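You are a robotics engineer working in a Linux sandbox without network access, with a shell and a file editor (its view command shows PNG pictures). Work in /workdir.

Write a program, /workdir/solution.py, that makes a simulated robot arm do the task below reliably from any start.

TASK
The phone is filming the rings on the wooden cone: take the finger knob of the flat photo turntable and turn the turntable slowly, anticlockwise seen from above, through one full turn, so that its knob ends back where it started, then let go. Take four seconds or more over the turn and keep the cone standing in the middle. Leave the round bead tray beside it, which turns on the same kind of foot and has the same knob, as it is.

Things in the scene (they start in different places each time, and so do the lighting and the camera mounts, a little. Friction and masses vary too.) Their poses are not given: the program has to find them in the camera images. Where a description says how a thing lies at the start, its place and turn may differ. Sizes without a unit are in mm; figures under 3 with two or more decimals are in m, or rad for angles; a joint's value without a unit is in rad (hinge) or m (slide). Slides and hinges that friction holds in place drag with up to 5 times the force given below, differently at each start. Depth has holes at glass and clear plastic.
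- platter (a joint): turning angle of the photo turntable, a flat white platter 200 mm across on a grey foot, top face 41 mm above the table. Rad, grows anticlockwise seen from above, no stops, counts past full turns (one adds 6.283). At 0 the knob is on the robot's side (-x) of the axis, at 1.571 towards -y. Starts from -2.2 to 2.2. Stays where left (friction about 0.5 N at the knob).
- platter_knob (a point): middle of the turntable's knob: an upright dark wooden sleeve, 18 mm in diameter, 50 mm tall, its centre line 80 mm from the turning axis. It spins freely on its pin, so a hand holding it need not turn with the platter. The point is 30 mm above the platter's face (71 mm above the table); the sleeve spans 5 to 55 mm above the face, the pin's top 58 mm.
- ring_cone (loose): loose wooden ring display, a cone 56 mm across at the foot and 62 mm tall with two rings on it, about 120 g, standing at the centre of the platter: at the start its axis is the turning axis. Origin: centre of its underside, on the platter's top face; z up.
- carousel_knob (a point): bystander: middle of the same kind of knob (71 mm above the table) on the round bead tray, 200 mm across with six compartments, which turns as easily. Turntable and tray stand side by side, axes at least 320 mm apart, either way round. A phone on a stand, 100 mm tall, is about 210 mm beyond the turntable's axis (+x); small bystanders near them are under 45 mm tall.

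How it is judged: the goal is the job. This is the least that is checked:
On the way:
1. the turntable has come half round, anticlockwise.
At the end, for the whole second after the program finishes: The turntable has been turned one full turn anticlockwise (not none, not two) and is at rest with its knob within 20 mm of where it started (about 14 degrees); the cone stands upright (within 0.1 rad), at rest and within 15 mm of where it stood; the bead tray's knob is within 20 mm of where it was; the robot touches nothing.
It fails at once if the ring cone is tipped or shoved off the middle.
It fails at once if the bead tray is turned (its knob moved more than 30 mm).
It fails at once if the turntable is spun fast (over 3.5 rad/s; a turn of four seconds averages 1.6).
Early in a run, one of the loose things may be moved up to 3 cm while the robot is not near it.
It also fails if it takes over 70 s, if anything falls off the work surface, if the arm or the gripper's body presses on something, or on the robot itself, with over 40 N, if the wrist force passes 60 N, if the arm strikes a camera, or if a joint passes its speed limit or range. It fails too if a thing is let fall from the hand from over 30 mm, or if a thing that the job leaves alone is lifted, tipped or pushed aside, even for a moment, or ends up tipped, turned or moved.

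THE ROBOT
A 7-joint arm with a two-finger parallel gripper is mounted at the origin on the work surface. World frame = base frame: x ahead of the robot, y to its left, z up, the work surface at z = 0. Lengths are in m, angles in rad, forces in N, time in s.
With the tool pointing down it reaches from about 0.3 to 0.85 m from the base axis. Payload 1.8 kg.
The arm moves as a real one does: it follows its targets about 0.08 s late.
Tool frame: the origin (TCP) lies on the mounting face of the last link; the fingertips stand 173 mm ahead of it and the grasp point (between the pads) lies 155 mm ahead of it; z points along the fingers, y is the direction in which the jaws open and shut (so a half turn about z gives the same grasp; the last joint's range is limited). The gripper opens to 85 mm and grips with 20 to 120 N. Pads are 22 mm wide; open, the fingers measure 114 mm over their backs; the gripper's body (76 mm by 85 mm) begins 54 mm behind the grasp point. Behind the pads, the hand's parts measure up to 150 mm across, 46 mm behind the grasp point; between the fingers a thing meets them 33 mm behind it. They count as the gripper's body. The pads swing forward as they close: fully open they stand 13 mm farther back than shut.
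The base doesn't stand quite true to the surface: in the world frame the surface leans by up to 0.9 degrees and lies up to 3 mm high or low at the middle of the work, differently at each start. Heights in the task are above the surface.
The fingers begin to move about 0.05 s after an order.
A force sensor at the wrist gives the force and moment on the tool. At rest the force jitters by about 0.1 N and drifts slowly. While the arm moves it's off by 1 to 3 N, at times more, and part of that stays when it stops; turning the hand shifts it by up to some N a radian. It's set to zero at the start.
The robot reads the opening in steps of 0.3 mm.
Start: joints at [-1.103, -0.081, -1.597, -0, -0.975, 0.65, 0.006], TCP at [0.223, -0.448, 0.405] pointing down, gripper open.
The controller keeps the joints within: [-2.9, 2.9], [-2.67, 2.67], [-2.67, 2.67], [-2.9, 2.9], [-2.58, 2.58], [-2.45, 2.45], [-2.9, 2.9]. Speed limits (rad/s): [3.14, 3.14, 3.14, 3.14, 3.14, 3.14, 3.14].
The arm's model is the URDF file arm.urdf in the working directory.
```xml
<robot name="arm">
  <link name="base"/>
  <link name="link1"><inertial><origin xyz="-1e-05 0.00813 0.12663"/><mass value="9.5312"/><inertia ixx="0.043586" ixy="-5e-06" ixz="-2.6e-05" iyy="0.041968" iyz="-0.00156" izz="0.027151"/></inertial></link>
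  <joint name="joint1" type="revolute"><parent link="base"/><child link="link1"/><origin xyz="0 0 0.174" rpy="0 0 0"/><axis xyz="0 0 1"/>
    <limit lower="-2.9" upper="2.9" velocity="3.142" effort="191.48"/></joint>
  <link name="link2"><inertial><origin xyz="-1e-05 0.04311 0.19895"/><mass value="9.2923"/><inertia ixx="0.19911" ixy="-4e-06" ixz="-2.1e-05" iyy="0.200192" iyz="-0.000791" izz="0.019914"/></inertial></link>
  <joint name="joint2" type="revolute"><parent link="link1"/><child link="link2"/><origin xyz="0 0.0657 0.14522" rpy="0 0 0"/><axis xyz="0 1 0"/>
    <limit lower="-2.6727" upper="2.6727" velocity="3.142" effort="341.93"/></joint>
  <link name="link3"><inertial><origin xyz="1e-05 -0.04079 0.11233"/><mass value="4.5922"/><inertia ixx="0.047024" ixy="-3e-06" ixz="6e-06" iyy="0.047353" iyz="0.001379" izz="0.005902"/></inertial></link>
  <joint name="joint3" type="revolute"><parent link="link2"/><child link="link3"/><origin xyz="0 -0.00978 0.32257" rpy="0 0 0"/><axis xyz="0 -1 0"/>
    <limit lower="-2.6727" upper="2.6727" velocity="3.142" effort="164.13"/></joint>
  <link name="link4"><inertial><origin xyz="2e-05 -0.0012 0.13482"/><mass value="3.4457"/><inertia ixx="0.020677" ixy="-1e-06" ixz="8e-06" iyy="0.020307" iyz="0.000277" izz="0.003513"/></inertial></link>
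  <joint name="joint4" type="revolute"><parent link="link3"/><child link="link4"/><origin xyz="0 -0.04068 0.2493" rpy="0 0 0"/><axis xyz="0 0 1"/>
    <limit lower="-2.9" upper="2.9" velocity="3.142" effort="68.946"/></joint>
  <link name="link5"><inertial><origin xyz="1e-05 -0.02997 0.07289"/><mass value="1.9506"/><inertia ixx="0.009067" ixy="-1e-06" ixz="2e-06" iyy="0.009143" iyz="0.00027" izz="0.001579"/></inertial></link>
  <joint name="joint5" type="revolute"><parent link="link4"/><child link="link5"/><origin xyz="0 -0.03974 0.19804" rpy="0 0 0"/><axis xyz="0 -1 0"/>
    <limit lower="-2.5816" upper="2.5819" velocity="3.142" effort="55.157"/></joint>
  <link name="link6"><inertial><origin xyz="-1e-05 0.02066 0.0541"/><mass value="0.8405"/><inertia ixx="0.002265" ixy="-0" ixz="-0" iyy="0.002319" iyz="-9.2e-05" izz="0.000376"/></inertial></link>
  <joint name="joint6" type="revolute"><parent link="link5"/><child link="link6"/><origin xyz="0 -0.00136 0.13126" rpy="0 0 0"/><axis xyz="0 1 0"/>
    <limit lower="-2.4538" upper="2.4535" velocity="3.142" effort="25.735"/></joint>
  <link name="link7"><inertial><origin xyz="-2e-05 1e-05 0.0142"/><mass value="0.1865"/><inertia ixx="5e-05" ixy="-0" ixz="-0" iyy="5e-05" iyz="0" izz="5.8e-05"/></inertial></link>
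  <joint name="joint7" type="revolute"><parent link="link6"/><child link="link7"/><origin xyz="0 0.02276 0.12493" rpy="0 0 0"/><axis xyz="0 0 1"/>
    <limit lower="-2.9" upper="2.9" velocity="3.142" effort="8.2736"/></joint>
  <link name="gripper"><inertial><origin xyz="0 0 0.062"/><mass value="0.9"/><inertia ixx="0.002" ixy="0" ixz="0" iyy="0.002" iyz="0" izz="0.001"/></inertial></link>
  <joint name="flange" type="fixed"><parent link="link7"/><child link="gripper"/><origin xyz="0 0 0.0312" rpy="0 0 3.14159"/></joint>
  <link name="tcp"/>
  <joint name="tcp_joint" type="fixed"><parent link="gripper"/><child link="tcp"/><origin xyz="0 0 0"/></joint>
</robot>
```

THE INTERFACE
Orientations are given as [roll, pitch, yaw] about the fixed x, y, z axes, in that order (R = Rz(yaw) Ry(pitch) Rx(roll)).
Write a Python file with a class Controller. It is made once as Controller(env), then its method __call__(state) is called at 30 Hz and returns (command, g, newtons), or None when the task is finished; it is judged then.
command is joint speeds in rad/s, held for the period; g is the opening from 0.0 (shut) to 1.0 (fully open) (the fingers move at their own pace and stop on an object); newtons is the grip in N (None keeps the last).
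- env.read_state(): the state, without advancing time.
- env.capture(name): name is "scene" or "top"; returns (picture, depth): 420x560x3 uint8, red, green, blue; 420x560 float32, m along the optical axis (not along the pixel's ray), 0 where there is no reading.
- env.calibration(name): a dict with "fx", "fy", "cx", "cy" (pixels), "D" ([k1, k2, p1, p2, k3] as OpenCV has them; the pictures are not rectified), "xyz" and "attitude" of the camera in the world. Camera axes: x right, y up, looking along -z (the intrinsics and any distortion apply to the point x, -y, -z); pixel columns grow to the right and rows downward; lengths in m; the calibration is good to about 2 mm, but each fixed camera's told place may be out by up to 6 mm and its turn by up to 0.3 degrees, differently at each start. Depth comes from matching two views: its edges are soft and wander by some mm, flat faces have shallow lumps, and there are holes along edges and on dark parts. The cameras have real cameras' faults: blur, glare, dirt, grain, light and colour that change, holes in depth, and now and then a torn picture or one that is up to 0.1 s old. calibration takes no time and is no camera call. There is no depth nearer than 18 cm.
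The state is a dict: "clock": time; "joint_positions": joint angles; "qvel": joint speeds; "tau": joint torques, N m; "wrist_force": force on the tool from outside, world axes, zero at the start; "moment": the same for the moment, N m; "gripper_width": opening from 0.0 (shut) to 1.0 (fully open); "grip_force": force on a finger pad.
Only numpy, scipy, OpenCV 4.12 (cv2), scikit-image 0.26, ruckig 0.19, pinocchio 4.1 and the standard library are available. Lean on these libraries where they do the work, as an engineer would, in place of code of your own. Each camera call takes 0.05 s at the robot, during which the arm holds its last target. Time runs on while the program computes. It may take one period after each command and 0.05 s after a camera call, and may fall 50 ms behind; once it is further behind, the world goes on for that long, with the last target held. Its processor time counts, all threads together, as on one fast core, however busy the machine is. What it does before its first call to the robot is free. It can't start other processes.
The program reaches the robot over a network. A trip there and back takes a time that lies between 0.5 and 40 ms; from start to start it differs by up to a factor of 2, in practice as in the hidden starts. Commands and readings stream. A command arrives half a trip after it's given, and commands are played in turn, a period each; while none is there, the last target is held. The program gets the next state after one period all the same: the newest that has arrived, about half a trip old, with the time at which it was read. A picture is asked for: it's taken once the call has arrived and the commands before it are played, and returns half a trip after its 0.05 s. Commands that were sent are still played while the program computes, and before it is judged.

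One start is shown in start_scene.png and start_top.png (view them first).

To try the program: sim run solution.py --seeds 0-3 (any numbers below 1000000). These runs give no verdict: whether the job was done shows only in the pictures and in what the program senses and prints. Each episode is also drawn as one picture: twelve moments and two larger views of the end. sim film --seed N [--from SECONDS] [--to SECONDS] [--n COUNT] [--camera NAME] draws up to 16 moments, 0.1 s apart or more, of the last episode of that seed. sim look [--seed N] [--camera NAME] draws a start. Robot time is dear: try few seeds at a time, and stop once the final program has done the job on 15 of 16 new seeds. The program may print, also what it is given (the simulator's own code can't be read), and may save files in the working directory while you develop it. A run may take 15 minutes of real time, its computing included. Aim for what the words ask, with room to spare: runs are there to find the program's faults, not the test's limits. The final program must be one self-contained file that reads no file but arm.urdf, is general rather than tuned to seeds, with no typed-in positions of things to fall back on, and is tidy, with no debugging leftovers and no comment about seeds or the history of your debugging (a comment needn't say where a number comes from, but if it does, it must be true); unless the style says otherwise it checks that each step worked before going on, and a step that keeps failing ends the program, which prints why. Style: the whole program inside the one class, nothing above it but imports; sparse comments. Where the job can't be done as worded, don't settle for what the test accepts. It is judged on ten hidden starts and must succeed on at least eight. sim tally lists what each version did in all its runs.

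View /workdir/start_scene.png

View /workdir/start_top.png

```bash
cd /workdir; ls -la; sim --help; sim run --help; sim look --help; sim film --help; nproc; python -V
```

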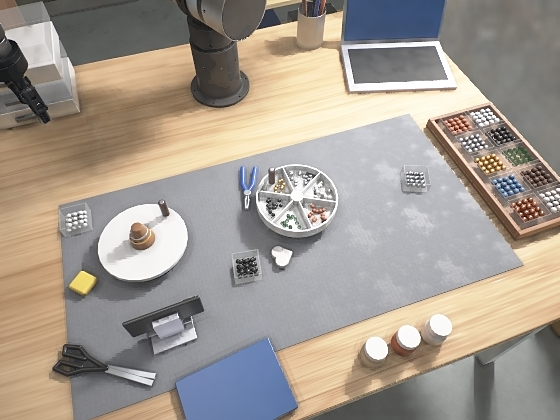

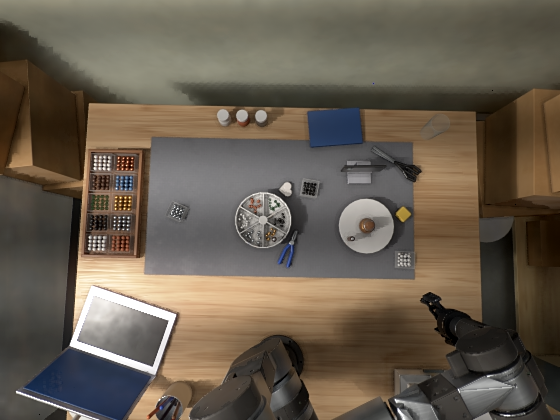

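```text
total 584
drwxr-xr-x  3 agent agent   4096 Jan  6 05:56 .
drwxr-xr-x 23 root  root    4096 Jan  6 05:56 ..
-rw-r--r--  1 agent agent   3490 Jan  1  1970 arm.urdf
drwxr-xr-x  2 agent agent   4096 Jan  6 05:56 pics
-rw-r--r--  1 agent agent 316920 Jan  1  1970 start_scene.png
-rw-r--r--  1 agent agent 258533 Jan  1  1970 start_top.png
usage: sim [-h] {run,look,film,tally} ...

positional arguments:
  {run,look,film,tally}

options:
  -h, --help            show this help message and exit
usage: sim run [-h] [--seeds SEEDS] [--film] program

positional arguments:
  program

options:
  -h, --help     show this help message and exit
  --seeds SEEDS
  --film
usage: sim look [-h] [--seed SEED] [--camera CAMERA]

options:
  -h, --help       show this help message and exit
  --seed SEED
  --camera CAMERA
usage: sim film [-h] [--seed SEED] [--from START] [--to STOP] [--n N]
                [--camera CAMERA]

options:
  -h, --help       show this help message and exit
  --seed SEED
  --from START
  --to STOP
  --n N
  --camera CAMERA
4
Python 3.13.15
```

```bash
cd /workdir; mkdir -p data; cat > grab.py <<'E'
import numpy as np, pickle, time, os
class Controller:
    def __init__(s, env):
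        s.env=env
        d={'state':env.read_state()}
        for n in ('scene','top'):
            d[n]=dict(cal=env.calibration(n),fr=[env.capture(n) for _ in range(4)])
            print(d[n]['cal'])
        print(d['state'], env.read_state()['clock'])
        pickle.dump(d,open('data/g_%d.pkl'%time.time_ns(),'wb'))
    def __call__(s,st): return None
E
time sim run grab.py --seeds 0-5; ls data pics
```

```text
seed 0: ran (1.71 s)
  peaks (forces smoothed over 0.04 s; joint_speed as a share of its limit): {'wrist_N': 0.9, 'joint_speed': 0.01}
  printed:
    {'fx': 424.375, 'fy': 424.375, 'cx': 271.625, 'cy': 191.5625, 'D': array([ 0.16, -0.22,  0.  ,  0.  ,  0.  ]), 'xyz': array([ 1.04092723, -0.17540449,  0.93429625]), 'attitude': array([ 0.58050446, -0.01194085,  1.27499639])}
    {'fx': 334.5125, 'fy': 334.5125, 'cx': 281.8625, 'cy': 215.45000000000002, 'D': array([0., 0., 0., 0., 0.]), 'xyz': array([ 0.42417987, -0.02433745,  1.22473109]), 'attitude': array([ 0.08696017,  0.00623751, -1.57814614])}
    {'clock': 0.0, 'joint_positions': array([-1.10280459e+00, -7.58368103e-02, -1.60899095e+00,  1.33946369e-03,
           -9.77336102e-01,  6.50401513e-01,  6.23886826e-03]), 'qvel': array([-0.00148308,  0.01970327, -0.03327187,  0.00509324, -0.01056607,
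            0.00853916,  0.00013839]), 'tau': array([-2.29114243e-01, -3.34512134e+01,  3.70055001e+01, -1.77624231e+00,
            2.18538773e+00,  1.01442993e-02,  3.79260995e-02]), 'wrist_force': array([0., 0., 0.]), 'moment': array([-0.00195474, -0.0012644 , -0.00294024]), 'grip_force': 0.0, 'gripper_width': 0.9985948477751755} 0.4083
seed 1: ran (1.71 s)
  peaks (forces smoothed over 0.04 s; joint_speed as a share of its limit): {'wrist_N': 0.83, 'joint_speed': 0.01}
  printed:
    {'fx': 424.375, 'fy': 424.375, 'cx': 271.625, 'cy': 191.5625, 'D': array([ 0.16, -0.22,  0.  ,  0.  ,  0.  ]), 'xyz': array([ 1.0549668 , -0.19053533,  0.88971158]), 'attitude': array([6.16461537e-01, 1.14728610e-05, 1.22731439e+00])}
    {'fx': 334.5125, 'fy': 334.5125, 'cx': 281.8625, 'cy': 215.45000000000002, 'D': array([0., 0., 0., 0., 0.]), 'xyz': array([ 0.42093076, -0.0028345 ,  1.244997  ]), 'attitude': array([ 8.35276223e-02,  4.06266128e-04, -1.59125673e+00])}
    {'clock': 0.0, 'joint_positions': array([-1.10291546e+00, -7.57928168e-02, -1.60902039e+00,  1.25430858e-03,
           -9.77255395e-01,  6.50449212e-01,  6.19006232e-03]), 'qvel': array([-0.001589  ,  0.02002428, -0.0316116 ,  0.00522893, -0.0115095 ,
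            0.00683354,  0.0004361 ]), 'tau': array([ 3.04942955e-01, -3.35428519e+01,  3.70069397e+01, -1.64134624e+00,
            2.23689775e+00,  3.38103904e-02,  3.73233998e-02]), 'wrist_force': array([0., 0., 0.]), 'moment': array([ 0.00290145, -0.00663839,  0.00196404]), 'grip_force': 0.0, 'gripper_width': 0.9985948477751755} 0.4083
seed 2: ran (1.71 s)
  peaks (forces smoothed over 0.04 s; joint_speed as a share of its limit): {'wrist_N': 0.91, 'joint_speed': 0.01}
  printed:
    {'fx': 424.375, 'fy': 424.375, 'cx': 271.625, 'cy': 191.5625, 'D': array([ 0.16, -0.22,  0.  ,  0.  ,  0.  ]), 'xyz': array([ 1.05696259, -0.16960391,  0.91716491]), 'attitude': array([0.58259812, 0.00178976, 1.28814988])}
    {'fx': 334.5125, 'fy': 334.5125, 'cx': 281.8625, 'cy': 215.45000000000002, 'D': array([0., 0., 0., 0., 0.]), 'xyz': array([ 4.13435735e-01, -3.95835846e-04,  1.24999695e+00]), 'attitude': array([ 0.09405834, -0.01576916, -1.5586979 ])}
    {'clock': 0.0, 'joint_positions': array([-1.10271550e+00, -7.58182400e-02, -1.60901043e+00,  1.35145810e-03,
           -9.77357703e-01,  6.50489711e-01,  6.20659410e-03]), 'qvel': array([-2.72474974e-04,  2.02835076e-02, -3.12925701e-02,  4.25981413e-03,
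           -1.18710701e-02,  7.21162685e-03,  3.27130440e-05]), 'tau': array([-3.50410582e-01, -3.34188617e+01,  3.69670747e+01, -1.79672679e+00,
            2.19944734e+00,  1.13818492e-02, -6.64216175e-03]), 'wrist_force': array([0., 0., 0.]), 'moment': array([ 0.00073072,  0.00381222, -0.00207628]), 'grip_force': 0.0, 'gripper_width': 0.9985948477751755} 0.4083
seed 3: ran (1.71 s)
  peaks (forces smoothed over 0.04 s; joint_speed as a share of its limit): {'wrist_N': 0.14, 'joint_speed': 0.0}
  printed:
    {'fx': 424.375, 'fy': 424.375, 'cx': 271.625, 'cy': 191.5625, 'D': array([ 0.16, -0.22,  0.  ,  0.  ,  0.  ]), 'xyz': array([ 1.04547544, -0.18086495,  0.92507586]), 'attitude': array([ 0.57008533, -0.00394775,  1.27208652])}
    {'fx': 334.5125, 'fy': 334.5125, 'cx': 281.8625, 'cy': 215.45000000000002, 'D': array([0., 0., 0., 0., 0.]), 'xyz': array([ 0.41224275, -0.00876884,  1.2456605 ]), 'attitude': array([ 0.0772622 ,  0.01259771, -1.54724422])}
    {'clock': 0.0, 'joint_positions': array([-1.10272157e+00, -7.55343481e-02, -1.59727056e+00,  1.39788919e-03,
           -9.77330858e-01,  6.50457484e-01,  6.21438367e-03]), 'qvel': array([ 0.00092646,  0.00043902,  0.00102515,  0.00028353, -0.00056271,
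            0.00115678,  0.00022356]), 'tau': array([-4.62158038e-01, -3.42497753e+01,  4.68792283e+01, -1.88076136e+00,
            2.26484446e+00,  4.41530083e-02,  4.59042828e-02]), 'wrist_force': array([0., 0., 0.]), 'moment': array([-0.00193104, -0.0026845 , -0.00410507]), 'grip_force': 0.0, 'gripper_width': 0.9985948477751755} 0.4083
seed 4: ran (1.71 s)
  peaks (forces smoothed over 0.04 s; joint_speed as a share of its limit): {'wrist_N': 0.11, 'joint_speed': 0.0}
  printed:
    {'fx': 424.375, 'fy': 424.375, 'cx': 271.625, 'cy': 191.5625, 'D': array([ 0.16, -0.22,  0.  ,  0.  ,  0.  ]), 'xyz': array([ 1.06398787, -0.14945569,  0.91883307]), 'attitude': array([0.61900151, 0.01354602, 1.27320386])}
    {'fx': 334.5125, 'fy': 334.5125, 'cx': 281.8625, 'cy': 215.45000000000002, 'D': array([0., 0., 0., 0., 0.]), 'xyz': array([ 0.41900933, -0.01288463,  1.24883614]), 'attitude': array([ 0.09280229,  0.01438714, -1.55764506])}
    {'clock': 0.0, 'joint_positions': array([-1.10292120e+00, -7.55653444e-02, -1.59725411e+00,  1.31718594e-03,
           -9.77446926e-01,  6.50496896e-01,  6.16108644e-03]), 'qvel': array([ 0.00044167, -0.00044865,  0.00054561,  0.00043809, -0.00073535,
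            0.00099426, -0.00022735]), 'tau': array([ 2.69218928e-01, -3.40773856e+01,  4.68900720e+01, -1.69629259e+00,
            2.24291843e+00,  5.72902409e-02, -1.66149680e-02]), 'wrist_force': array([0., 0., 0.]), 'moment': array([ 0.00762482, -0.00547646,  0.00818818]), 'grip_force': 0.0, 'gripper_width': 0.9985948477751755} 0.4083
seed 5: ran (1.7 s)
  peaks (forces smoothed over 0.04 s; joint_speed as a share of its limit): {'wrist_N': 0.87, 'joint_speed': 0.01}
  printed:
    {'fx': 424.375, 'fy': 424.375, 'cx': 271.625, 'cy': 191.5625, 'D': array([ 0.16, -0.22,  0.  ,  0.  ,  0.  ]), 'xyz': array([ 1.04737255, -0.19236406,  0.91717518]), 'attitude': array([ 0.58467002, -0.02136373,  1.27005981])}
    {'fx': 334.5125, 'fy': 334.5125, 'cx': 281.8625, 'cy': 215.45000000000002, 'D': array([0., 0., 0., 0., 0.]), 'xyz': array([ 0.41757914, -0.00850868,  1.2328382 ]), 'attitude': array([ 0.08139764, -0.00435268, -1.58691534])}
    {'clock': 0.0, 'joint_positions': array([-1.10274065e+00, -7.58734354e-02, -1.60902767e+00,  1.30436258e-03,
           -9.77339050e-01,  6.50454608e-01,  6.15354054e-03]), 'qvel': array([-0.00125977,  0.01932549, -0.03192494,  0.00488315, -0.01141596,
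            0.00588801, -0.00016119]), 'tau': array([-3.07227147e-01, -3.32834222e+01,  3.70251112e+01, -1.84465875e+00,
            2.19215568e+00, -1.15486383e-02,  5.48006147e-02]), 'wrist_force': array([0., 0., 0.]), 'moment': array([-0.00064438,  0.00172481,  0.0027649 ]), 'grip_force': 0.0, 'gripper_width': 0.9985948477751755} 0.4
6 run
data:
g_1799215005040290529.pkl
g_1799215005736285758.pkl
g_1799215005814391722.pkl
g_1799215005824205507.pkl
g_1799215015434746846.pkl
g_1799215016990975578.pkl

pics:

real	0m24.016s
user	0m0.034s
sys	0m0.008s
```

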